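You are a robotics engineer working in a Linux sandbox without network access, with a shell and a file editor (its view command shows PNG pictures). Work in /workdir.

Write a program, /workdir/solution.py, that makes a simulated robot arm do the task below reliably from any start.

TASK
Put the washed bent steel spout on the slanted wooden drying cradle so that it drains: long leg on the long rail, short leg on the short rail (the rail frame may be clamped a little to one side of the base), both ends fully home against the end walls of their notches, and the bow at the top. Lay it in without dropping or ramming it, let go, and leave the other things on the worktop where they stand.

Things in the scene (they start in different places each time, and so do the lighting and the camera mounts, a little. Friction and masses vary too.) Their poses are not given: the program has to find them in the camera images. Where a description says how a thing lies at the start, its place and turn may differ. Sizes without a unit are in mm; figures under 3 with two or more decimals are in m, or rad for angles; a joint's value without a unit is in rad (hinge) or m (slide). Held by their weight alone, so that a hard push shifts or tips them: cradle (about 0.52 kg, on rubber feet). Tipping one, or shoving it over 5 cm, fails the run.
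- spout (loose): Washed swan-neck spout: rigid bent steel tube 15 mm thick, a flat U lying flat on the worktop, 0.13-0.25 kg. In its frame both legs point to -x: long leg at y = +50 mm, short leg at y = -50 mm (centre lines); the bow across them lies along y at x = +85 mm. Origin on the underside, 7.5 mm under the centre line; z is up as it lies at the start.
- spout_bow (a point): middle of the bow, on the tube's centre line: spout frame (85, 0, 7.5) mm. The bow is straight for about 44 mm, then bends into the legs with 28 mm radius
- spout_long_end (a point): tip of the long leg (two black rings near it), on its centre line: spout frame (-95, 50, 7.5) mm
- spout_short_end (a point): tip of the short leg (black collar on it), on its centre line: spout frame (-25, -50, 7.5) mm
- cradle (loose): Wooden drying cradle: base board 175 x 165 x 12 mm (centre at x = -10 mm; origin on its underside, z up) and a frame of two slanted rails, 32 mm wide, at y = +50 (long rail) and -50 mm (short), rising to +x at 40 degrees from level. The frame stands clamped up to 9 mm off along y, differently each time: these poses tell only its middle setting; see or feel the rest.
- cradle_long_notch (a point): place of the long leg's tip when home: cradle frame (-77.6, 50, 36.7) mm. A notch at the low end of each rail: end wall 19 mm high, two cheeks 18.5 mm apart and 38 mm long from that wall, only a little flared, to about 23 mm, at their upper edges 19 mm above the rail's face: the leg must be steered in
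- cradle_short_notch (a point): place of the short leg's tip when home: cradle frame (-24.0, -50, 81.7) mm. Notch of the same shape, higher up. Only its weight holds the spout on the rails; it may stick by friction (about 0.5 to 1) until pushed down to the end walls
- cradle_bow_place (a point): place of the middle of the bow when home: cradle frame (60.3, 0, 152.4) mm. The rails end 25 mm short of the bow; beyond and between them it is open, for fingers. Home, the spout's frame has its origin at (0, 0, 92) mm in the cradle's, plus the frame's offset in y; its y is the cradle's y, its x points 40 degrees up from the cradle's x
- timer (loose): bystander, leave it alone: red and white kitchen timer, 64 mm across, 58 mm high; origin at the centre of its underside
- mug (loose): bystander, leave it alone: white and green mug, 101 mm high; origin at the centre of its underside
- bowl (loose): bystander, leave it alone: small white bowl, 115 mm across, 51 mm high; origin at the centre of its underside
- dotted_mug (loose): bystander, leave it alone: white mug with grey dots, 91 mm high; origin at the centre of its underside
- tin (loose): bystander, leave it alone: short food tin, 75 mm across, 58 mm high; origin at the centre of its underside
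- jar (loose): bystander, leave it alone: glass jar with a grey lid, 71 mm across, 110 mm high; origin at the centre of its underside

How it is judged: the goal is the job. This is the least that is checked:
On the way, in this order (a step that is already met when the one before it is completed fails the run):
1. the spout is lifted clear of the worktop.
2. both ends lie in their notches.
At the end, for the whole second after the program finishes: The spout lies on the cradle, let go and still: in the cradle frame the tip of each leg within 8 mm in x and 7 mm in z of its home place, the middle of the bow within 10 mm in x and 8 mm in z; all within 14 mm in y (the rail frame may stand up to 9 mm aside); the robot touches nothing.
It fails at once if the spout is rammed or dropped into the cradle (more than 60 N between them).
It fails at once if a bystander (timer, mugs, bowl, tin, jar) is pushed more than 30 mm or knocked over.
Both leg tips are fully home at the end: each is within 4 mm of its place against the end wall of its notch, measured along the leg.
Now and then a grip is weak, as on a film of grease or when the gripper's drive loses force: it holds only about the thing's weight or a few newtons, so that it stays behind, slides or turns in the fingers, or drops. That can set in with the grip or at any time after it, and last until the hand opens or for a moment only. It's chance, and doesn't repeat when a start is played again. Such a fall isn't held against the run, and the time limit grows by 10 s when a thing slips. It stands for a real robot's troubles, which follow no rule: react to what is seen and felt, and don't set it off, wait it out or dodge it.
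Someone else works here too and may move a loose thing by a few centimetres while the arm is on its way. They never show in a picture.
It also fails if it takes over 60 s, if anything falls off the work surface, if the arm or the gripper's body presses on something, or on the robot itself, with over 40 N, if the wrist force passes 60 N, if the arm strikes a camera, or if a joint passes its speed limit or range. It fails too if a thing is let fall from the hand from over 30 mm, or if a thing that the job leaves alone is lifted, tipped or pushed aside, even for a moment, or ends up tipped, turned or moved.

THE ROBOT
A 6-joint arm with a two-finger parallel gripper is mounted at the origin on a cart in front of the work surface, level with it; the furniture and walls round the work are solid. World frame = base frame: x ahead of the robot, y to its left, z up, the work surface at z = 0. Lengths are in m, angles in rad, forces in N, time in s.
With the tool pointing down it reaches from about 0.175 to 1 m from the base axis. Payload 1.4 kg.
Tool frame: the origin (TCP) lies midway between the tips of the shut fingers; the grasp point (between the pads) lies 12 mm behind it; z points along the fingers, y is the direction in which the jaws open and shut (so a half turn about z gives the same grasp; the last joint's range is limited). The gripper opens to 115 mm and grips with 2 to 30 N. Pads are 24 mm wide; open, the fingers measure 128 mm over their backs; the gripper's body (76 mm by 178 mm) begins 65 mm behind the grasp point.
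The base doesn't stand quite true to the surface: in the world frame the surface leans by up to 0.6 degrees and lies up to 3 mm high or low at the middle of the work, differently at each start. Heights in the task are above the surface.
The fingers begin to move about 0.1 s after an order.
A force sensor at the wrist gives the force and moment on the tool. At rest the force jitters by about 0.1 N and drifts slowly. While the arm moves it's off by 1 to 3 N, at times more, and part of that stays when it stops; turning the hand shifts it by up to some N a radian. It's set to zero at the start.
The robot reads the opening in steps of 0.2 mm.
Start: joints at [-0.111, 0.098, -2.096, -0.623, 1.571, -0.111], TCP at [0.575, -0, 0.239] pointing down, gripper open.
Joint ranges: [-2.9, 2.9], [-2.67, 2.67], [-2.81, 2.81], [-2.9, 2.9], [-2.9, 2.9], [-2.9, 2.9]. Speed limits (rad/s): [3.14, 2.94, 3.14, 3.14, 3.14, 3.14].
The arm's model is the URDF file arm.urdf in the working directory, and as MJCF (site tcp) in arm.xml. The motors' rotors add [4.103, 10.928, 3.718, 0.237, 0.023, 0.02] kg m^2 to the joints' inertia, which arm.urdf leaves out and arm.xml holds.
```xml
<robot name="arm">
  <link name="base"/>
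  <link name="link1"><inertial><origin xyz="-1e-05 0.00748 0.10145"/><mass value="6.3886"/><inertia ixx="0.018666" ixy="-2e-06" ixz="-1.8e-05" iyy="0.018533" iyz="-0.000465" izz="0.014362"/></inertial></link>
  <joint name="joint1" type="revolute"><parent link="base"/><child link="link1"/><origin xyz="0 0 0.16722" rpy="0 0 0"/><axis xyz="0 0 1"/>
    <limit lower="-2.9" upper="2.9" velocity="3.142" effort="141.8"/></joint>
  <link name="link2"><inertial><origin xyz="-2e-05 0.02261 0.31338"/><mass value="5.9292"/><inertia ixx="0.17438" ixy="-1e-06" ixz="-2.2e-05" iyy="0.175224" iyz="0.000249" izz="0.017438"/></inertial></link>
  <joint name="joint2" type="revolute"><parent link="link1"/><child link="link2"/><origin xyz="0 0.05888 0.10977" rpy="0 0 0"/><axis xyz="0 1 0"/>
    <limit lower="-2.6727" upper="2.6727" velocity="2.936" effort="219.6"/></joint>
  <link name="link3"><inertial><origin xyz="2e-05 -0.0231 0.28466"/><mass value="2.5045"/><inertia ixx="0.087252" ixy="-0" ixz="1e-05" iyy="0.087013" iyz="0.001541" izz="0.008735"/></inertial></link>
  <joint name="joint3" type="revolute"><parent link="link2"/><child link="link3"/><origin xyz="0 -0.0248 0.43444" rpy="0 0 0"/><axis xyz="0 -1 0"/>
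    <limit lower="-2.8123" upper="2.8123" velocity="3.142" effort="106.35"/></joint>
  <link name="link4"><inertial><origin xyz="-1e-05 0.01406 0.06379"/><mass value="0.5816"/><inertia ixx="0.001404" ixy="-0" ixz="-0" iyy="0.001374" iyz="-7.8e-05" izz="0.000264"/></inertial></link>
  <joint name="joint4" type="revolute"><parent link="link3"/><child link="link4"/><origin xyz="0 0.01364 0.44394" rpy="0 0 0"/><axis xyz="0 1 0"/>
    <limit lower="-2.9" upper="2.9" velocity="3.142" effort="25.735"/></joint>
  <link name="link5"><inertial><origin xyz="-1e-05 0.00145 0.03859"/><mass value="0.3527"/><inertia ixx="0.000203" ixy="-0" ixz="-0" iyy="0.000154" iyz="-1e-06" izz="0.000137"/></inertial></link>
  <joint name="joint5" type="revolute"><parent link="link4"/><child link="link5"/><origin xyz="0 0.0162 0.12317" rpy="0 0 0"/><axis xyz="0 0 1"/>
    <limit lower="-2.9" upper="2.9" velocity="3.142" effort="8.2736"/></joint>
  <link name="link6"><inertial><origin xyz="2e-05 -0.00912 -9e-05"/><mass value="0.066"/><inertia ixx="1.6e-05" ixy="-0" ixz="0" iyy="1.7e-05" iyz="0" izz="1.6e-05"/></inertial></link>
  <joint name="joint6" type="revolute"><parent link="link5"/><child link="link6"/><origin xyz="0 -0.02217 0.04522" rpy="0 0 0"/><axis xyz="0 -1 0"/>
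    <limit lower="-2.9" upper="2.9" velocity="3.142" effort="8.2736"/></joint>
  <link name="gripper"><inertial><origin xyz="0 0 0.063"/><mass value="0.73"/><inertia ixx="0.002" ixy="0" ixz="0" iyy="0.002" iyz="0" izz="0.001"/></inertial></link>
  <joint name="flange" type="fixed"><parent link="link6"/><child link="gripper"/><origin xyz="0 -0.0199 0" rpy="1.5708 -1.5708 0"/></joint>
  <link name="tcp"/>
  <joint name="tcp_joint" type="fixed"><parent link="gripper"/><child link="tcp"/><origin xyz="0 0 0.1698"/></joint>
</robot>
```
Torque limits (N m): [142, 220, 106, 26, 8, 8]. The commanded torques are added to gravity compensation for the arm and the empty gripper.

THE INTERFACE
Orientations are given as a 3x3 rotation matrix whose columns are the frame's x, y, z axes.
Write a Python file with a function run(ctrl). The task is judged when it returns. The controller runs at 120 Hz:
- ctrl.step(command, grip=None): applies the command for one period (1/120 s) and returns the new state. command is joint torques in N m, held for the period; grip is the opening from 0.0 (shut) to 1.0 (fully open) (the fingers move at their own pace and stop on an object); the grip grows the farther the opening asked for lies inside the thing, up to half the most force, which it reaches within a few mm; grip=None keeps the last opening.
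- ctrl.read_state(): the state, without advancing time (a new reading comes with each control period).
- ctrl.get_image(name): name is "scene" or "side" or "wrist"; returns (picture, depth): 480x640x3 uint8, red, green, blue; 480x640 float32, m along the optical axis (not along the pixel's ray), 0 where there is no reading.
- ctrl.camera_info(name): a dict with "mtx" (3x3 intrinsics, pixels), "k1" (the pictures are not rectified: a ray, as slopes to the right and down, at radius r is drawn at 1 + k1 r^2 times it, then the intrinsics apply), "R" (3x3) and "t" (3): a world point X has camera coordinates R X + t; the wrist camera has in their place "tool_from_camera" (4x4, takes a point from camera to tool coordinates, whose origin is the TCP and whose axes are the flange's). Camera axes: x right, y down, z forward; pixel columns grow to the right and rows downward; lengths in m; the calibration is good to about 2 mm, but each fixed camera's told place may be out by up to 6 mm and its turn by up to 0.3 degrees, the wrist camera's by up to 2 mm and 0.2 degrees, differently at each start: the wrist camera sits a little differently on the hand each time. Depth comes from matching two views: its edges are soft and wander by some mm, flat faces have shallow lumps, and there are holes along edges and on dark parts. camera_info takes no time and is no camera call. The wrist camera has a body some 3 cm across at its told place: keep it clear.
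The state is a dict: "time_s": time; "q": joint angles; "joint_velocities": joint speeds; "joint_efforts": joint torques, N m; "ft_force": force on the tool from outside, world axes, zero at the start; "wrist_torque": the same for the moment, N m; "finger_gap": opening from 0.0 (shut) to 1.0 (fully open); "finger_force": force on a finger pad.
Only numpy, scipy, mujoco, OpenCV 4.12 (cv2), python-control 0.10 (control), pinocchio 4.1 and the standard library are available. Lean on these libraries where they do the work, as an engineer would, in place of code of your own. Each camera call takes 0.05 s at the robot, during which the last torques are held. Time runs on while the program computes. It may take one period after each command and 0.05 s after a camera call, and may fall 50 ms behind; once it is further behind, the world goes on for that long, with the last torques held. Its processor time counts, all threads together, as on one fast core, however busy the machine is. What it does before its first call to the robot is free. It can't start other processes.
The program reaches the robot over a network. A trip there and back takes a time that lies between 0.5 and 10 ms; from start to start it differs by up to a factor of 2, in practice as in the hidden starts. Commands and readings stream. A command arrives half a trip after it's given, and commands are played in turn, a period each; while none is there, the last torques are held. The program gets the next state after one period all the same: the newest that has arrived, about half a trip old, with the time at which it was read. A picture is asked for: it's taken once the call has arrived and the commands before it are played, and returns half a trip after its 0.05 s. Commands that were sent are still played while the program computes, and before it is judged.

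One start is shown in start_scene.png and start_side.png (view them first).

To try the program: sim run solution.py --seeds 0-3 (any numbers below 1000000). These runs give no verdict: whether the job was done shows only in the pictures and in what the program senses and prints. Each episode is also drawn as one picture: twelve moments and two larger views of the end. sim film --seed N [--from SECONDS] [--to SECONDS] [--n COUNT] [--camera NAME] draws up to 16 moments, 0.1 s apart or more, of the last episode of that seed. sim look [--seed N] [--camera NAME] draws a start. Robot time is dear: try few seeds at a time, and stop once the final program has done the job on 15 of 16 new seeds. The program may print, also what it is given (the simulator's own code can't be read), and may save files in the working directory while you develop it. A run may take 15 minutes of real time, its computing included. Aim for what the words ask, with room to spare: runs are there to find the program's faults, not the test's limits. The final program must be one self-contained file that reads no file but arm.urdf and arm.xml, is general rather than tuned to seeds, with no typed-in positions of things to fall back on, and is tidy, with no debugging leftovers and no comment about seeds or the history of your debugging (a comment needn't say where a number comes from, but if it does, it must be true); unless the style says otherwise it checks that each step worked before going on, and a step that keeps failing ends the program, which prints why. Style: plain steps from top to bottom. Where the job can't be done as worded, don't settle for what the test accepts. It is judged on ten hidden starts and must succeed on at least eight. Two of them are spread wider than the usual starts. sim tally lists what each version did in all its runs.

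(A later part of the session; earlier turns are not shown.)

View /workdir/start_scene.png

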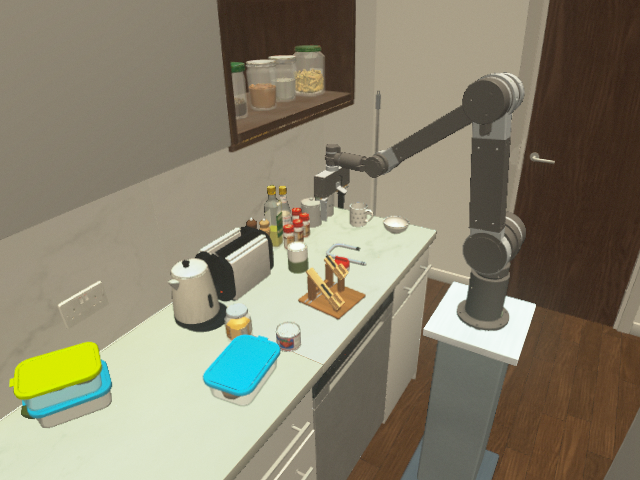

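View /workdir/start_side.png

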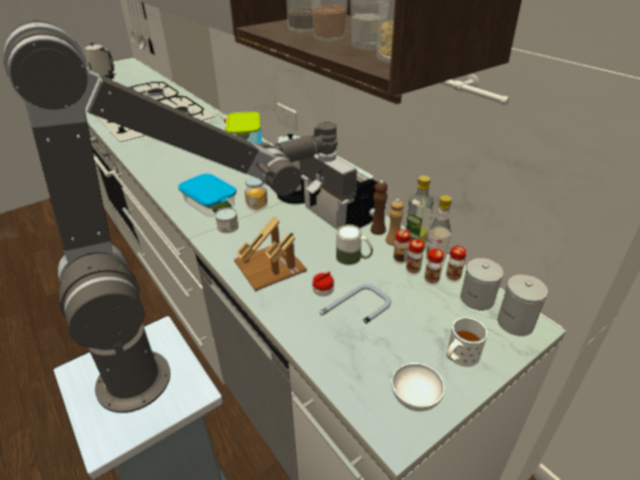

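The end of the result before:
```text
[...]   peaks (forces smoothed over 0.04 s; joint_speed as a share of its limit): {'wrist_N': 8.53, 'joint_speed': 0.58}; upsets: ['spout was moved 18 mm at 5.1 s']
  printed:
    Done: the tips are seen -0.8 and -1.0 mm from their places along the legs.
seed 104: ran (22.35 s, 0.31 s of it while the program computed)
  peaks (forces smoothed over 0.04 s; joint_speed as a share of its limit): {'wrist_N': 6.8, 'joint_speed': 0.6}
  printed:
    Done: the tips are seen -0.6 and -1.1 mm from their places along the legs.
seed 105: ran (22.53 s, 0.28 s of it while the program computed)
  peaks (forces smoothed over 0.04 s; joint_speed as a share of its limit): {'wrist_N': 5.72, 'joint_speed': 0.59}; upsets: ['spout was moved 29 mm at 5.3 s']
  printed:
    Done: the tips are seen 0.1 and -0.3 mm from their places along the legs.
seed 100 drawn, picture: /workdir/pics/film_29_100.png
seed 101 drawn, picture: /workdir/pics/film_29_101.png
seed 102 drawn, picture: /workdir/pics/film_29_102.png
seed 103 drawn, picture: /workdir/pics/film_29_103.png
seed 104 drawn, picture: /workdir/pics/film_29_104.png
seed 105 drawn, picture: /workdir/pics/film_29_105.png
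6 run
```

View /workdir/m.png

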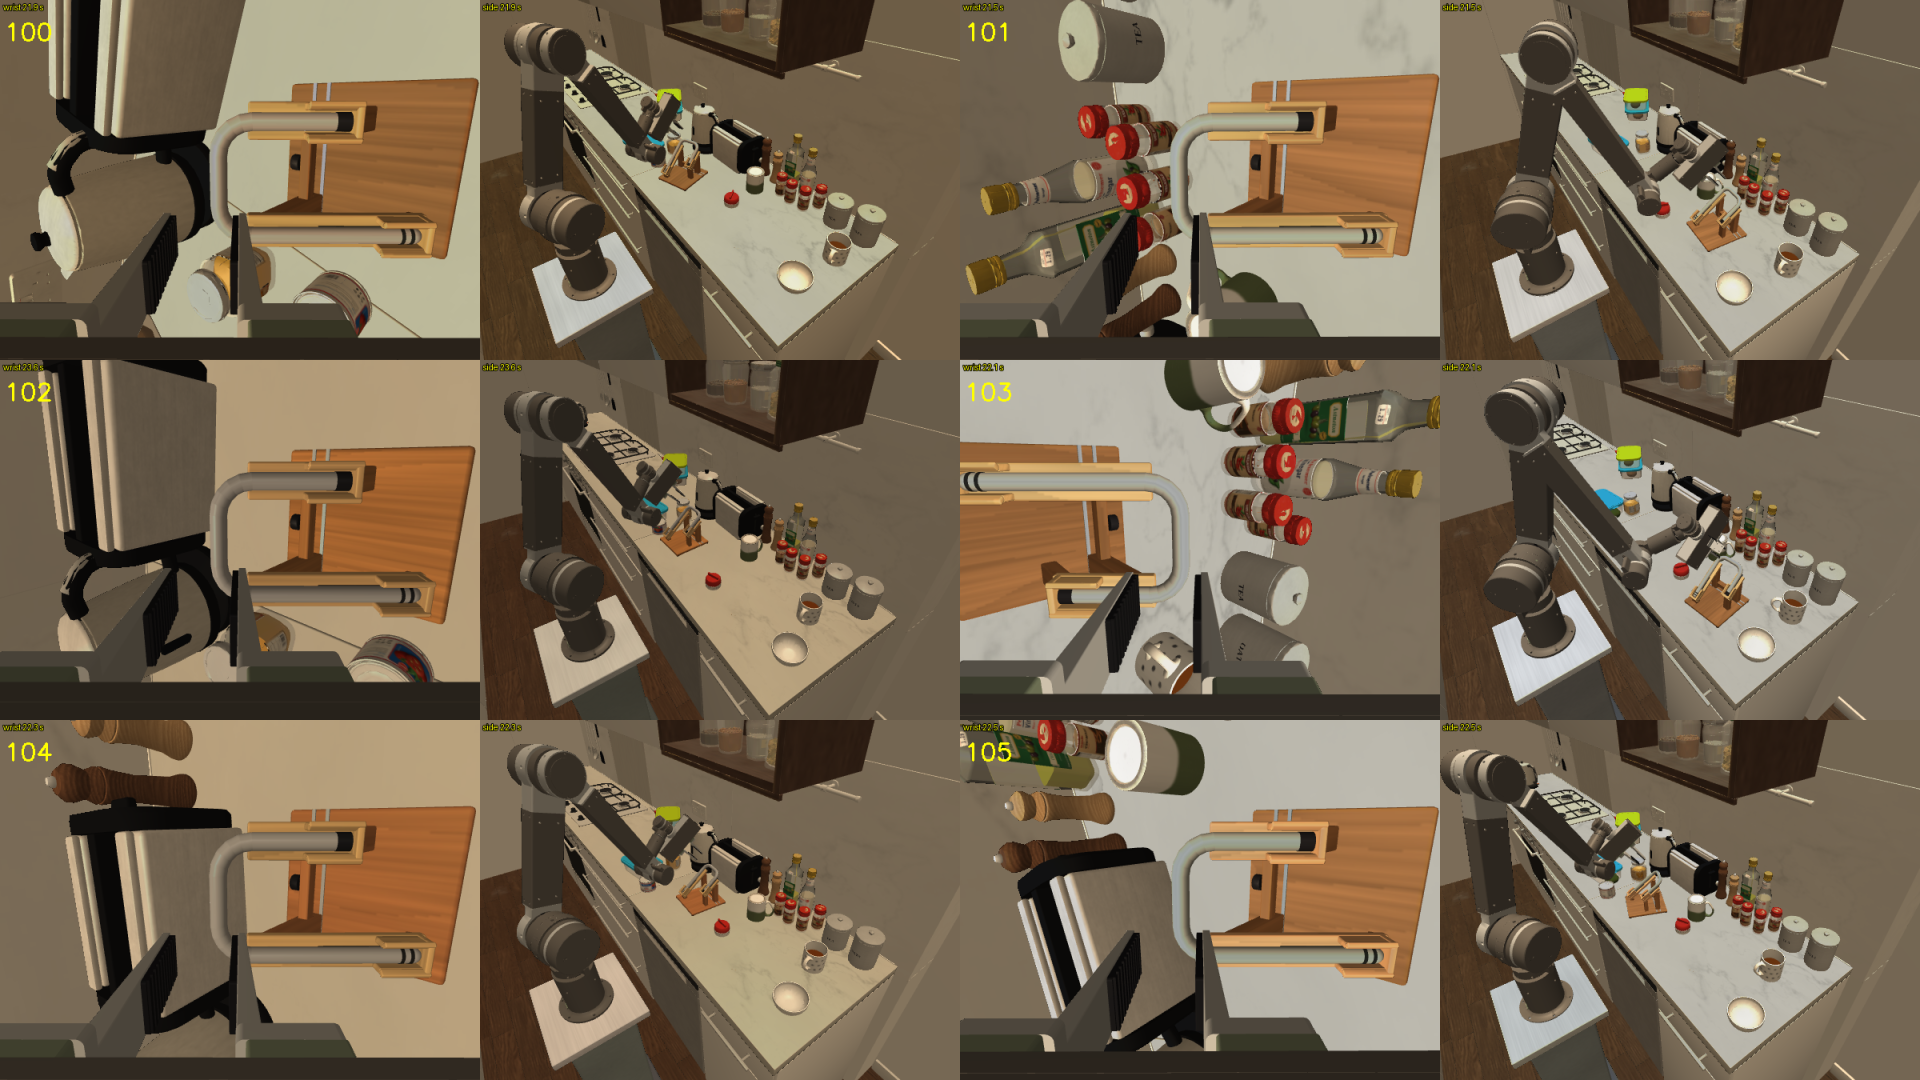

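```bash
cd /workdir; sed -n '1,/^# -* vision/p' solution.py
```

```bash
cd /workdir; sed -n '/^# -* vision/,/^# -* planning/p' solution.py
```

```text
"""Lay the bent steel spout on the slanted drying cradle.

The file has five parts: geometry, the arm, vision, planning, and the steps of
the job. do_job() near the end goes through the steps in order.

Poses are 4x4 matrices, lengths are in m. "home" is the pose that the spout
has when it lies fully home; it also serves as the frame of the rails.
"""
from collections import deque
from functools import lru_cache
from itertools import product

import cv2
import mujoco
import numpy as np
from scipy.interpolate import CubicSpline
from scipy.spatial import cKDTree


class Setback(Exception):
    """A step did not work; the message says why."""


# ------------------------------------------------------------------ geometry

X, Y, Z = np.eye(3)


def shift(x=0.0, y=0.0, z=0.0):
    pose = np.eye(4)
    pose[:3, 3] = x, y, z
    return pose


def turn(rotation_vector):
    pose = np.eye(4)
    pose[:3, :3] = cv2.Rodrigues(np.asarray(rotation_vector, float))[0]
    return pose


def turn_about(point, rotation_vector):
    return shift(*point) @ turn(rotation_vector) @ shift(*-point)


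def unit(vector):
    return vector / np.maximum(np.linalg.norm(vector, axis=-1, keepdims=True), 1e-9)


def frame(origin, z_axis, x_hint):
    """Pose(s) with the given z axis and the x axis as near as possible to x_hint."""
    z_axis = unit(z_axis)
    y_axis = unit(np.cross(z_axis, x_hint))
    columns = np.broadcast_arrays(np.cross(y_axis, z_axis), y_axis, z_axis, origin)
    pose = np.zeros(columns[0].shape[:-1] + (4, 4))
    pose[..., :3, :] = np.stack(columns, -1)
    pose[..., 3, 3] = 1
    return pose


def outward(pose, points):
    """Points given in the frame(s) `pose`, in the coordinates around it."""
    return points @ np.swapaxes(pose[..., :3, :3], -1, -2) + pose[..., None, :3, 3]


def inward(pose, points):
    return (points - pose[:3, 3]) @ pose[:3, :3]


def rotation_between(first, second):
    quaternion, vector = np.zeros(4), np.zeros(3)
    mujoco.mju_mat2Quat(quaternion, (second[:3, :3] @ first[:3, :3].T).ravel())
    mujoco.mju_quat2Vel(vector, quaternion, 1.0)
    return vector


def thinned(points, cell):
    """One point from each occupied cell of a grid."""
    keys = np.floor(points / cell).astype(np.int64) @ np.array([1, 1 << 16, 1 << 32])
    return points[np.unique(keys, return_index=True)[1]]


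def box_distance(points, low, high):
    """Signed distance of points from a box."""
    beyond = np.maximum(np.subtract(low, points), np.subtract(points, high)).T
    outside = np.sqrt(sum(np.maximum(side, 0) ** 2 for side in beyond))
    return outside + np.minimum(np.maximum(np.maximum(beyond[0], beyond[1]), beyond[2]), 0)


RADIUS, BEND = 0.0075, 0.028
BOW_X, LEG_Y, LONG_X, SHORT_X = 0.085, 0.05, -0.095, -0.025
TIPS = np.array([[LONG_X, LEG_Y, RADIUS], [SHORT_X, -LEG_Y, RADIUS]])
BOW = np.array([BOW_X, 0.0, RADIUS])
MARKS = np.vstack([TIPS, BOW])
SPOUT_MIDDLE = np.array([0.0, 0.0, RADIUS])
SPOUT_MASS_CENTRE = np.array([0.035, 0.012, RADIUS])
SPOUT_WEIGHT = 1.85

SLOPE = np.radians(40)
HOME_IN_CRADLE = shift(z=0.092) @ turn(-SLOPE * Y)
RAIL_END_X = 0.06
STRIP_SPAN, STRIP_WIDTH = (0.02, 0.09), 0.012    # dark strip on each rail, from its end wall
WALL_PLAY = 0.001        # the tips meet the end walls this far past their nominal places
HOME_TOLERANCE = np.array([0.003, 0.005, 0.004])    # along the leg, sideways, off the rail


def centre_line(spacing):
    """Evenly spaced points along the spout's centre line."""
    angle = np.linspace(0, np.pi / 2, 12)
    bend = np.c_[BOW_X - BEND * (1 - np.sin(angle)), LEG_Y - BEND * (1 - np.cos(angle))]
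    line = np.vstack([[LONG_X + 0.005, LEG_Y], bend, bend[::-1] * [1, -1], [SHORT_X + 0.005, -LEG_Y]])
    length = np.r_[0, np.cumsum(np.linalg.norm(np.diff(line, axis=0), axis=1))]
    at = np.linspace(0, length[-1], round(length[-1] / spacing) + 1)
    return np.c_[np.interp(at, length, line[:, 0]), np.interp(at, length, line[:, 1]),
                 np.full(len(at), RADIUS)]


SPOUT_LINE, SPOUT_LINE_COARSE = centre_line(0.005), centre_line(0.02)
RAIL_FACES = np.array([(x, y + side, 0.0) for tip, y, _ in TIPS
                       for x in np.arange(RAIL_END_X - 0.005, tip + 0.042, -0.012)
                       for side in (-0.011, 0.0, 0.011)])
BOARD_FACE = inward(HOME_IN_CRADLE, np.array(list(product((-0.08, -0.04, 0.01, 0.065), (-0.06, 0, 0.06), [0.012]))))


def spout_distance(points):
    """Signed distance from the tube's surface, for points in the spout's frame."""
    x, y, z = points.T
    a, b = x - (BOW_X - BEND), np.abs(y) - (LEG_Y - BEND)
    across = np.hypot(np.maximum(a, 0), np.maximum(b, 0)) + np.minimum(np.maximum(a, b), 0) - BEND
    past_tip = np.maximum(np.where(y > 0, LONG_X, SHORT_X) + RADIUS - x, 0)
    return np.sqrt(across ** 2 + (z - RADIUS) ** 2 + past_tip ** 2) - RADIUS


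def cradle_distance(points):
    """Signed distance from rails, notches and board, for points in the home frame."""
    x, y, z = points.T
    wall_x = np.where(y > 0, LONG_X, SHORT_X)
    notch = np.c_[x - wall_x, np.abs(np.abs(y) - LEG_Y), z]
    rail = np.maximum(box_distance(notch, (-0.006, -0.016, -0.01), (1, 0.016, 0)), x - RAIL_END_X)
    wall = box_distance(notch, (-0.006, -0.016, 0), (0, 0.016, 0.019))
    cheek = box_distance(notch, (-0.006, 0.0102, 0), (0.038, 0.0158, 0.02))
    board = box_distance(outward(HOME_IN_CRADLE, points), (-0.0975, -0.092, 0.012), (0.0775, 0.092, 0.012))
    return np.minimum.reduce([rail, wall, cheek, board])


FINGERTIP_CORNERS = np.array(list(product((-0.013, 0.013), (-0.022, 0.022), (0.0,))))
BODY_CORNERS = np.array(list(product((-0.038, 0.038), (-0.089, 0.089), (-0.17, -0.072))))


def hand_distance(points, gap):
    """Distances from the fingers and from the body and camera, for points in the tool frame."""
    folded = np.c_[points[:, 0], np.abs(points[:, 1]), points[:, 2]]
    fingers = np.minimum(box_distance(folded, (-0.013, gap / 2, -0.03), (0.013, gap / 2 + 0.008, -0.003)),
                         box_distance(folded, (-0.014, gap / 2, -0.077), (0.014, gap / 2 + 0.016, -0.03)))
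    body = np.minimum(box_distance(points, BODY_CORNERS[0], BODY_CORNERS[-1]),
                      box_distance(points, (0.03, -0.005, -0.17), (0.087, 0.04, -0.13)))
    return fingers, body


def spout_travel(first, second):
    """How far the spout's centre line lies from one pose to another, at most."""
    return np.linalg.norm(outward(first, SPOUT_LINE) - outward(second, SPOUT_LINE), axis=1).max()


def grip_point(held):
    """The point of the centre line that lies between the pads, for a spout at `held` in the tool frame."""
    return SPOUT_LINE[np.linalg.norm(outward(held, SPOUT_LINE) + RADIUS * Z, axis=1).argmin()]


def misplacement(spout, home):
    """Offsets of both tips and the bow from their home places, in the home frame."""
    return inward(home, outward(spout, MARKS)) - MARKS


def between_cheeks(spout, home):
    along, aside, above = misplacement(spout, home)[:2].T
    return np.all((along > -0.003) & (along < 0.034) & (np.abs(aside) < 0.004) & (above < 0.015))


def is_home(spout, home):
    return np.all(np.abs(misplacement(spout, home) + WALL_PLAY * X) < HOME_TOLERANCE)


# ----------------------------------------------------------------------- arm

DT = 1 / 120
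FULL_GAP, OPEN_GAP = 0.115, 0.029
WRIST_RADIUS, BASE_RADIUS = 0.07, 0.09
HEADROOM = 0.6           # under the wall cupboards
BANDWIDTH, DAMPING_RATIO, INTEGRAL_RATE = 25.0, 0.85, 5.0
DRY_FRICTION = np.array([1.9, 3.4, 1.15, 0.33, 0.105, 0.125])
VISCOUS_FRICTION = np.array([2.2, 3.9, 1.05, 0.16, 0.24, 0.18])
JOINT_SPEED, JOINT_MARGIN = 1.9, 0.06
WEIGHT_MOMENT = 0.85     # of hand and spout about the wrist sensor, with the fingers level
JOLT = np.array([0.04, 0.08, 0.05])    # sudden change of moment, about the tool's axes, that means a slip
STILL = np.zeros(6)


class Arm:
    """Computed-torque control along straight tool paths, and what the hand feels."""

    def __init__(self, ctrl):
        self.model = mujoco.MjModel.from_xml_path("arm.xml")
        self.model.opt.gravity[:] = 0
        self.data = mujoco.MjData(self.model)
        self.limits = self.model.jnt_range[:, 1] - JOINT_MARGIN
        self.ctrl = ctrl
        self.state = ctrl.read_state()
        self.start = np.array(self.state["q"])
        self.target = self.start.copy()
        self.integral = np.zeros(6)
        self.gap_order = FULL_GAP
        self.held = None     # pose of the spout in the tool frame while it is gripped
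        self.places = deque([np.zeros(3)] * 3, 3)
        self.forces = deque([np.zeros(3)] * 12, 12)
        self.moments = deque([np.zeros(3)] * 14, 14)

    def kinematics(self, q):
        """Tool pose and Jacobian."""
        self.data.qpos[:] = q
        mujoco.mj_kinematics(self.model, self.data)
        mujoco.mj_comPos(self.model, self.data)
        pose, jacobian = shift(*self.data.site_xpos[0]), np.zeros((6, 6))
        pose[:3, :3] = self.data.site_xmat[0].reshape(3, 3)
        mujoco.mj_jacSite(self.model, self.data, jacobian[:3], jacobian[3:], 0)
        return pose, jacobian

    def wrist_joints(self, q):
        self.kinematics(q)
        return np.array([self.data.body(name).xpos for name in ("link4", "link5", "link6")])

    def solve(self, goal, guess=None):
        """Joint angles for a tool pose with the elbow up, or None if it is out of range."""
        if guess is None:
            base = np.arctan2(goal[1, 3], goal[0, 3])
            yaw = np.arctan2(goal[1, 0] + goal[0, 1], goal[0, 0] - goal[1, 1])
            guess = np.r_[base, self.start[1:5], base - yaw]
        q = guess.copy()
        for _ in range(30):
            pose, jacobian = self.kinematics(q)
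            error = np.r_[goal[:3, 3] - pose[:3, 3], rotation_between(pose, goal)]
            if np.abs(error).max() < 1e-7:
                q = (q + np.pi) % (2 * np.pi) - np.pi
                usable = np.all(np.abs(q) < self.limits) and q[2] < -0.3 and 0.4 < q[4] < 2.7
                return q if usable else None
            change = np.linalg.solve(jacobian.T @ jacobian + 1e-6 * np.eye(6), jacobian.T @ error)
            q += change * min(1.0, 0.4 / np.abs(change).max())
        return None

    @property
    def pose(self):
        return self.kinematics(self.state["q"])[0]

    @property
    def gap(self):
        return self.state["finger_gap"] * FULL_GAP

    def force(self, readings=3):
        return np.mean(list(self.forces)[-readings:], axis=0)

    def has_tube(self):
        return self.gap_order == 0 and 0.012 < self.gap < 0.022 and self.state["finger_force"] > 0.2

    def slipping(self):
        """True if the tube has left the pads or the wrist feels a jolt."""
        moments = np.array(self.moments)
        jolt = np.abs(moments[-5:].mean(0) - moments[:6].mean(0))
        return not self.has_tube() or np.any(jolt > JOLT)

    def load_torque(self, pose, jacobian):
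        if self.held is None or not self.has_tube():
            return STILL
        lever = pose[:3, :3] @ outward(self.held, SPOUT_MASS_CENTRE)[0]
        return SPOUT_WEIGHT * (jacobian[2] + lever[1] * jacobian[3] - lever[0] * jacobian[4])

    def tick(self, q, speed=STILL, acceleration=STILL):
        """Follow the given joint motion for one period."""
        self.target = q
        pose, jacobian = self.kinematics(q)
        self.data.qvel[:] = speed
        mujoco.mj_forward(self.model, self.data)
        error = q - speed * DT - self.state["q"]
        speed_error = speed - acceleration * DT - self.state["joint_velocities"]
        spring, inertial = np.zeros(6), np.zeros(6)
        mujoco.mj_mulM(self.model, self.data, spring, BANDWIDTH ** 2 * error)
        mujoco.mj_mulM(self.model, self.data, inertial,
                       acceleration + 2 * DAMPING_RATIO * BANDWIDTH * speed_error)
        self.integral = np.clip(self.integral + INTEGRAL_RATE * DT * spring,
                                -1.5 * DRY_FRICTION, 1.5 * DRY_FRICTION)
        friction = 0.7 * DRY_FRICTION * np.tanh(speed / 0.005 + error / 0.001) + VISCOUS_FRICTION * speed
        torque = spring + inertial + self.integral + friction + self.data.qfrc_bias
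        self.state = self.ctrl.step(torque + self.load_torque(pose, jacobian), self.gap_order / FULL_GAP)
        self.feel(pose)

    def feel(self, pose):
        """Note the wrist's force, and its moment less what weight and inertia account for."""
        self.places.append(pose[:3, 3] - 0.05 * pose[:3, 2])
        acceleration = (self.places[0] - 2 * self.places[1] + self.places[2]) / DT ** 2
        expected = WEIGHT_MOMENT * np.cross(Z + acceleration / 9.81, pose[:3, 2])
        self.forces.append(self.state["ft_force"])
        self.moments.append((self.state["wrist_torque"] - expected) @ pose[:3, :3])

    def wait(self, seconds):
        for _ in range(round(seconds / DT)):
            self.tick(self.target)

    def rest(self):
        """Leave the arm to its joints' friction, so that it stays put while the program computes."""
        self.state = self.ctrl.step(self.load_torque(*self.kinematics(self.target)), self.gap_order / FULL_GAP)

    def set_gap(self, gap):
        """Order an opening and wait until the fingers stand still."""
        self.gap_order = gap
        self.wait(0.2)
        for _ in range(20):
            before = self.gap
            self.wait(0.1)
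            if abs(self.gap - before) < 0.0003:
                return

    def line(self, goal, start=None, pivot=np.zeros(3)):
        """Joint path on which `pivot` (in the tool frame) moves straight, or None if out of range."""
        start = self.target if start is None else start
        end = self.solve(goal)
        if end is None:
            return None
        first, last = outward(self.kinematics(start)[0], pivot)[0], outward(goal, pivot)[0]
        path = [start]
        for share in np.linspace(0, 1, 13)[1:]:
            guess = start + share * (end - start)
            pose = self.kinematics(guess)[0]
            pose[:3, 3] = first + share * (last - first) - pose[:3, :3] @ pivot
            path.append(self.solve(pose, guess))
            if path[-1] is None or np.abs(path[-1] - path[-2]).max() > 1:
                return None
        return np.array(path)

    def follow(self, path, speed, until=None):
        """Run along a joint path. Returns True if the condition `until` stopped the arm early."""
        places = np.array([self.kinematics(q)[0][:3, 3] for q in path])
        length = np.linalg.norm(np.diff(places, axis=0), axis=1).sum()
        sweep = np.abs(np.diff(path, axis=0)).max() * (len(path) - 1)
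        cruise = max(length / speed, sweep / JOINT_SPEED, DT)
        pace = max(min(speed, np.sqrt(length / 0.8)), 0.15 * min(sweep, sweep / cruise))
        ramp = np.clip(1.05 * np.sqrt(pace), 0.12, 0.7)
        rates = np.convolve(np.ones(int(np.ceil(cruise / DT))), np.hanning(round(ramp / DT) + 2))
        rates = deque(rates / (rates.sum() * DT))
        spline = CubicSpline(np.linspace(0, 1, len(path)), path)
        share, rate, stopped = 0.0, 0.0, False
        while rates:
            previous, rate = rate, rates.popleft()
            share = min(share + (previous + rate) / 2 * DT, 1.0)
            slope = spline(share, 1)
            self.tick(spline(share), slope * rate, spline(share, 2) * rate ** 2 + slope * (rate - previous) / DT)
            if until and not stopped and until():
                stopped = True
                braking = rate * np.cos(np.linspace(0, np.pi / 2, max(2, round(0.8 * ramp ** 2 / DT)))) ** 2
                rates = deque(min(pair) for pair in zip(rates, braking))
        return stopped

    def move(self, goal, speed=0.4, until=None, pivot=np.zeros(3)):
        path = self.line(goal, pivot=pivot)
        if path is None:
            raise Setback(f"the arm cannot reach {np.round(goal[:3, 3], 3)} with the hand turned as needed")
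        return self.follow(path, speed, until)

    def feeler(self, direction, limit):
        """A condition that holds once the force along `direction` has grown by `limit`, or a held tube is lost."""
        zero = self.force(12)
        return lambda: (self.force() - zero) @ direction > limit or (self.held is not None and not self.has_tube())

    def look(self, camera="wrist"):
        """Settle and take a picture."""
        self.wait(0.15)
        self.rest()
        picture, depth = self.ctrl.get_image(camera)
        self.state = self.ctrl.read_state()
        return View(picture, depth, self.ctrl.camera_info(camera), self.pose, self.gap)


# -------------------------------------------------------------------- vision
```

```text
# -------------------------------------------------------------------- vision

@lru_cache
def pixel_rays(fx, fy, cx, cy, k1):
    """The ray of each pixel at unit depth, with the lens distortion undone."""
    x, y = np.meshgrid((np.arange(640) - cx) / fx, (np.arange(480) - cy) / fy)
    scale = np.ones_like(x)
    for _ in range(5):
        scale = 1 / (1 + k1 * (x * x + y * y) * scale ** 2)
    return np.dstack([x * scale, y * scale, np.ones_like(x)])


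class View:
    """A picture, with world points for every second pixel."""

    def __init__(self, picture, depth, info, tool, gap):
        self.picture, self.tool = picture, tool
        if "tool_from_camera" in info:
            self.camera = tool @ info["tool_from_camera"]
        else:
            self.camera = frame(-info["t"] @ info["R"], info["R"][2], info["R"][0])
        self.focal, self.centre, self.k1 = np.diag(info["mtx"])[:2], info["mtx"][:2, 2], info["k1"]
        self.rays = pixel_rays(*self.focal, *self.centre, self.k1)
        self.depth = np.ascontiguousarray(depth[::2, ::2])
        self.colours = picture[::2, ::2].reshape(-1, 3)
        self.points = outward(self.camera, (self.rays[::2, ::2] * self.depth[..., None]).reshape(-1, 3))
        # Readings beside holes and jumps in depth, or on the hand itself, are not used.
        jump = cv2.morphologyEx(self.depth, cv2.MORPH_GRADIENT, cv2.getStructuringElement(cv2.MORPH_CROSS, (3, 3)))
        self.usable = (jump < 12 * self.depth / self.focal[0]).ravel()
        near = np.flatnonzero(self.usable & (self.depth.ravel() < 0.19))
        in_tool = inward(tool, self.points[near])
        on_hand = (hand_distance(in_tool, gap)[0] < 0.004) | ((in_tool[:, 2] < -0.04) & (np.abs(in_tool[:, 0]) < 0.05))
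        self.usable[near[on_hand]] = False
        self.cloud = self.points[self.usable]

    def depth_beyond(self, points):
        """How far the seen surface lies behind each point (NaN where nothing was read), and its colour."""
        x, y, z = np.moveaxis(inward(self.camera, points), -1, 0)
        z = np.maximum(z, 0.001)
        spread = (x * x + y * y) / z ** 2
        scale = (1 + self.k1 * np.minimum(spread, 2)) / z
        column = np.rint((x * scale * self.focal[0] + self.centre[0]) / 2).astype(int)
        row = np.rint((y * scale * self.focal[1] + self.centre[1]) / 2).astype(int)
        rows, columns = self.depth.shape
        inside = (row >= 0) & (row < rows) & (column >= 0) & (column < columns)
        pixels = np.where(inside, row * columns + column, 0)
        seen = self.depth.ravel()[pixels]
        return np.where(inside & (seen > 0), seen - z, np.nan), self.colours[pixels]

    def ridges(self, worktop):
        """Points at the core of thin grey things that stand out from their background."""
        filled = np.where(self.depth > 0, self.depth, cv2.dilate(self.depth, np.ones((5, 5))))
        padded = np.pad(filled, 19, mode="edge")
        relief = cv2.morphologyEx(padded, cv2.MORPH_BLACKHAT, np.ones((19, 19)))[19:-19, 19:-19].ravel()
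        chosen = self.usable & (relief > 0.009)
        points = self.points[chosen][worktop.is_grey(self.colours[chosen])]
        return points + 0.006 * unit(points - self.camera[:3, 3])

    def grey_things(self, worktop):
        chosen = self.usable & (worktop.height(self.points) > 0.008)
        return self.points[chosen][worktop.is_grey(self.colours[chosen])]

    def slopes(self):
        """Points on faces that slant as the rails do, and their normals."""
        grid = self.points.reshape(*self.depth.shape, 3).astype(np.float32)
        even = cv2.erode(self.usable.reshape(self.depth.shape).astype(np.uint8), np.ones((7, 7))).ravel() > 0
        even &= (self.points[:, 2] > 0.05) & (self.points[:, 2] < 0.14)
        down, right = (cv2.Sobel(grid, -1, *order, ksize=7).reshape(-1, 3)[even] for order in ((0, 1), (1, 0)))
        normals = unit(np.cross(down, right))
        slanted = np.abs(normals[:, 2] - np.cos(SLOPE)) < 0.07
        return np.hstack([self.points[even], normals])[slanted]


def evidence(views, points, tolerance, inside=0.0, colour_fits=None):
    """Shares of a model's points, lying `inside` under its surface, that the views confirm and refute."""
    beyond, colours = map(np.array, zip(*(view.depth_beyond(points) for view in views)))
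    matches = np.abs(beyond + inside) < tolerance
    if colour_fits:
        matches[matches] = colour_fits(colours[matches])
    confirmed = matches.any(0)
    return confirmed.mean(-1), ((beyond + inside > tolerance).any(0) & ~confirmed).mean(-1)


def fit(distance, pose, points, reaches=(0.01, 0.005, 0.0025), may_turn=True):
    """Move `pose` until the points lie on the surface given by `distance` (robust Gauss-Newton)."""
    points = points[np.linalg.norm(points - pose[:3, 3], axis=1) < 0.16]
    points = points[np.abs(distance(inward(pose, points))) < 1.5 * reaches[0]]
    points = points[::len(points) // 1500 + 1]
    damping = np.diag([1.0] * 3 + [0.002 if may_turn else 1e6] * 3)
    for reach in np.repeat(reaches, 4):
        local = inward(pose, points)
        residual = distance(local)
        normals = np.stack([distance(local + 1e-4 * axis) - residual for axis in (X, Y, Z)], 1) / 1e-4
        jacobian = np.hstack([normals, np.cross(local, normals)])
        weighted = jacobian.T * np.maximum(1 - (residual / reach) ** 2, 0) ** 2
        change = np.linalg.solve(weighted @ jacobian + damping, weighted @ residual)
        pose = pose @ shift(*change[:3]) @ turn(change[3:])
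    return pose


class Worktop:
    """What is known of the work surface and of the things that stand on it."""

    def __init__(self, views):
        points = np.vstack([view.cloud[::11] for view in views])
        colours = np.vstack([view.colours[view.usable][::11] for view in views])
        self.plane = np.zeros(3)
        for band in (0.012, 0.005, 0.003, 0.002):
            level = np.abs(self.height(points)) < band
            if level.sum() < 500:
                raise Setback("the worktop is not in the pictures")
            self.plane = np.linalg.lstsq(np.c_[points[level, :2], np.ones(level.sum())], points[level, 2])[0]
        self.up = unit(np.r_[-self.plane[:2], 1])
        self.colour = np.median(colours[level], axis=0) + 1.0
        self.extent = np.percentile(points[level, :2], [0.3, 99.7], axis=0)
        self.things = np.empty((0, 3))
        for view in views:
            self.update(view)

    def height(self, points):
        return points[..., 2] - points[..., :2] @ self.plane[:2] - self.plane[2]

    def is_grey(self, colours):
        """Whether colours have about the tint that the light gives the pale worktop."""
        red, _, blue = (colours / self.colour + 0.05).T
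        return (red < 1.3 * blue) & (red > 0.55 * blue)

    def frame_under(self, points, x_hint):
        return frame(points - self.height(points)[..., None] * self.up, self.up, x_hint)

    def update(self, view):
        """Forget what the view sees through and add what it shows."""
        kept = self.things[~(view.depth_beyond(self.things)[0] > 0.012)]
        self.things = thinned(np.vstack([view.cloud[self.height(view.cloud) > 0.007], kept]), 0.006)

    def add_background(self, view):
        """Add the tall things beyond the hand, whose tops only the fixed cameras see."""
        heights = self.height(view.cloud)
        tall = (heights > 0.115) & (heights < 0.4) & (view.cloud[:, 0] > view.tool[0, 3] + 0.13)
        tall &= np.linalg.norm(view.cloud[:, :2], axis=1) < 1.1
        self.things = np.vstack([self.things, thinned(view.cloud[tall], 0.015)])

    def forget(self, spout):
        self.things = self.things[spout_distance(inward(spout, self.things)) > 0.009]

    def things_near(self, point, reach):
        return self.things[np.linalg.norm(self.things[:, :2] - point[:2], axis=1) < reach]

    def room_round_hand(self, arm, q):
        """Room to spare round the opened hand and the wrist; two stray depth points are allowed."""
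        tool, wrist = arm.kinematics(q)[0], arm.wrist_joints(q)
        things = self.things_near(tool[:3, 3], 0.35)
        fingers, body = hand_distance(inward(tool, things), OPEN_GAP)
        joints = np.linalg.norm(things[:, None] - wrist, axis=2).min(1) - WRIST_RADIUS
        beside = np.partition(np.r_[np.minimum.reduce([fingers, body - 0.005, joints]), 1, 1, 1], 2)[2]
        from_base = np.linalg.norm(wrist[:, :2], axis=1) - BASE_RADIUS
        return min(beside, self.height(outward(tool, BODY_CORNERS)).min() - 0.01,
                   np.min([self.height(wrist), HEADROOM - wrist[:, 2], from_base]) - WRIST_RADIUS)

    def room_under_spout(self, spout):
        """Height of the spout above anything that stands, or may have been moved, under it."""
        line, things = outward(spout, SPOUT_LINE_COARSE), self.things_near(spout[:3, 3], 0.19)
        under = np.linalg.norm(things[:, None, :2] - line[:, :2], axis=2) < 0.06
        rooms = np.where(under, line[:, 2] - things[:, 2:], 1).min(1)
        return min(np.partition(np.r_[rooms, 1, 1, 1], 2)[2], self.height(line).min()) - RADIUS


def straight_runs(points, count):
    """Middle and direction of the longest straight rows of points (RANSAC)."""
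    random = np.random.default_rng(0)
    for _ in range(count):
        if len(points) < 10:
            return
        first, second = points[random.integers(len(points), size=(2, 1500))]
        span = np.linalg.norm(second - first, axis=1)
        pairs = np.flatnonzero((span > 0.035) & (span < 0.15))[:250]
        if not len(pairs):
            return
        middles, directions = (first + second)[pairs] / 2, unit((second - first)[pairs])
        offsets = points - middles[:, None]
        along = (offsets @ directions[..., None])[..., 0]
        aside = np.sqrt(np.maximum(np.einsum("ijk,ijk->ij", offsets, offsets) - along ** 2, 0))
        aside[np.abs(along) >= 0.09] = 1
        line, point = np.nonzero(aside < 0.005)
        covered = np.zeros((len(pairs), 31), bool)
        covered[line, ((along[line, point] + 0.09) / 0.006).astype(int)] = True
        best = covered.sum(1).argmax()
        row = points[aside[best] < 0.008]
        yield row.mean(0), np.linalg.svd(row - row.mean(0), full_matrices=False)[2][0]
        points = points[aside[best] > 0.011]


LONG_LEG_GUESSES = np.array([turn(end * Z) @ turn(roll * X) @ shift(-x, -LEG_Y, -RADIUS) for end, roll, x in
                             product((0, np.pi), np.radians(np.arange(0, 360, 6)), np.arange(-0.065, 0.04, 0.01))])
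TURNS_IN_HAND = np.array([shift(z=-depth) @ turn(twist * Y) @ turn(swivel * X)
                          for depth, twist, swivel in product((RADIUS, 0.002), np.radians(np.arange(-30, 31, 6)),
                                                              np.radians(np.arange(-120, 121, 4)))])


def spout_evidence(views, worktop, poses, line=SPOUT_LINE):
    return evidence(views, outward(poses, line), 0.008, RADIUS, worktop.is_grey)


def spout_score(views, worktop, poses, line=SPOUT_LINE):
    confirmed, refuted = spout_evidence(views, worktop, poses, line)
    return confirmed - 2 * refuted


def track_spout(view, worktop, expected):
    """Pose of the spout if it is within a few mm of where it is expected, else None."""
    pose = fit(spout_distance, expected, view.grey_things(worktop), (0.008, 0.004, 0.002))
    confirmed, refuted = spout_evidence([view], worktop, pose)
    return pose if confirmed > 0.25 and refuted < 0.035 else None


def see_spout(views, worktop):
    """Pose of the spout, wherever and however it lies, or None. Each straight ridge is tried as its long leg."""
    ridges = np.vstack([view.ridges(worktop) for view in views])
    ridges = thinned(ridges[(worktop.height(ridges) > 0.002) & (worktop.height(ridges) < 0.22)], 0.005)
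    scored = []
    for middle, direction in straight_runs(ridges, 8):
        guesses = frame(middle, np.cross(direction, np.cross(worktop.up, direction)), direction) @ LONG_LEG_GUESSES
        lowest = worktop.height(outward(guesses, MARKS)).min(1)
        guesses = guesses[(lowest > -0.003) & (lowest < 0.12)]
        if len(guesses):
            scores = spout_score(views, worktop, guesses, SPOUT_LINE_COARSE)
            scored.append((scores.max(), guesses[scores.argmax()]))
    cloud = np.vstack([view.grey_things(worktop) for view in views])
    best_score, best = 0.0, None
    for _, guess in sorted(scored, key=lambda pair: -pair[0])[:4]:
        pose = fit(spout_distance, guess, cloud)
        score = spout_score(views, worktop, pose)
        on_ridges = np.mean(cKDTree(ridges).query(outward(pose, SPOUT_LINE))[0] < 0.006)
        if min(score, on_ridges) > 0.55 and score + on_ridges > best_score:
            best_score, best = score + on_ridges, pose
    return best


def see_held_spout(view, worktop, held):
    """Pose of the spout in the tool frame, allowing for a turn between the pads, or None."""
    pose = track_spout(view, worktop, view.tool @ held)
    if pose is None:
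        grip = outward(held, grip_point(held))[0]
        guesses = view.tool @ TURNS_IN_HAND @ shift(z=-grip[2]) @ held
        guess = guesses[spout_score([view], worktop, guesses).argmax()]
        pose = fit(spout_distance, guess, view.grey_things(worktop))
        if spout_score([view], worktop, pose) < 0.08:
            return None
    return np.linalg.inv(view.tool) @ pose


def see_cradle(views, worktop, near=None):
    """The spout's home pose, from the depth of the rails and the board, or None."""
    slopes = np.vstack([view.slopes() for view in views])
    if len(slopes) < 30:
        return None
    slopes = slopes[::len(slopes) // 150 + 1]
    points, uphill = slopes[:, :3], unit(-slopes[:, 3:] * [1, 1, 0])
    origins = points - uphill * (worktop.height(points)[:, None] - HOME_IN_CRADLE[2, 3]) / np.tan(SLOPE)
    sideways = np.array([shift(y=rail + side) for rail in (LEG_Y, -LEG_Y) for side in (-0.008, 0, 0.008)])
    guesses = (worktop.frame_under(origins, uphill)[:, None] @ sideways @ HOME_IN_CRADLE).reshape(-1, 4, 4)
    if near is not None:
        guesses = np.vstack([near[None], guesses[np.linalg.norm(guesses[:, :3, 3] - near[:3, 3], axis=1) < 0.08]])
    confirmed, refuted = evidence(views, outward(guesses, np.vstack([RAIL_FACES, BOARD_FACE])), 0.005)
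    return refine_cradle(views, guesses[(confirmed - refuted).argmax()])


def refine_cradle(views, home, may_turn=True):
    """Fit the rails near `home`. Flat faces hardly pull the fit sideways, so that way is searched."""
    cloud = np.vstack([view.cloud for view in views])
    cloud = cloud[np.linalg.norm(cloud - home[:3, 3], axis=1) < 0.16]
    home = fit(cradle_distance, home, cloud, (0.006, 0.003), may_turn)
    local = inward(home, cloud[::3])
    local = local[np.abs(local[:, 2] - 0.01) < 0.013]
    side = max(np.arange(-0.012, 0.0121, 0.001), key=lambda y: np.sum(np.abs(cradle_distance(local - y * Y)) < 0.0015))
    home = fit(cradle_distance, home @ shift(y=side), cloud, (0.004, 0.002), may_turn)
    confirmed, refuted = evidence(views, outward(home, RAIL_FACES), 0.004)
    upright = abs(np.arcsin(home[2, 0]) - SLOPE) < 0.05 and abs(home[2, 1]) < 0.05
    return home if upright and confirmed > 0.1 and refuted < 0.1 else None


def centre_on_strips(view, home):
    """Correct `home` sideways and in yaw by the edges of the rails' dark strips, where they show."""
    step = 0.00025
    across = np.arange(-0.011, 0.0111, step)
    lever, offset = [], []
    for wall_x, rail_y, _ in TIPS:
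        for x in wall_x + np.arange(STRIP_SPAN[0] + 0.004, STRIP_SPAN[1] - 0.008, 0.002):
            cut = inward(view.camera, outward(home, np.c_[np.full_like(across, x), rail_y + across, 0 * across]))
            rays = cut[:, :2] / cut[:, 2:]
            pixels = rays * (1 + view.k1 * (rays ** 2).sum(1, keepdims=True)) * view.focal + view.centre
            red, _, blue = cv2.remap(view.picture, pixels[None].astype(np.float32), None, cv2.INTER_LINEAR)[0].T
            wood = min(red[0], red[-1])
            dark = across[red < (int(wood) + int(red.min())) / 2]
            between_wood = wood > 2 * int(red.min()) and red[0] > 1.3 * blue[0] and red[-1] > 1.3 * blue[-1]
            if between_wood and abs(len(dark) * step - STRIP_WIDTH) < 0.001 and np.ptp(dark) < STRIP_WIDTH + 0.001:
                lever.append(x * np.cos(SLOPE))
                offset.append(dark.mean())
    if len(offset) < 8:
        return home
    design = np.c_[np.ones(len(lever)), lever]
    side, yaw = np.linalg.solve(design.T @ design + np.diag([0, 0.001]), design.T @ offset)
    return home @ shift(y=side) @ turn(yaw * HOME_IN_CRADLE[2, :3])


# ------------------------------------------------------------------ planning
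```

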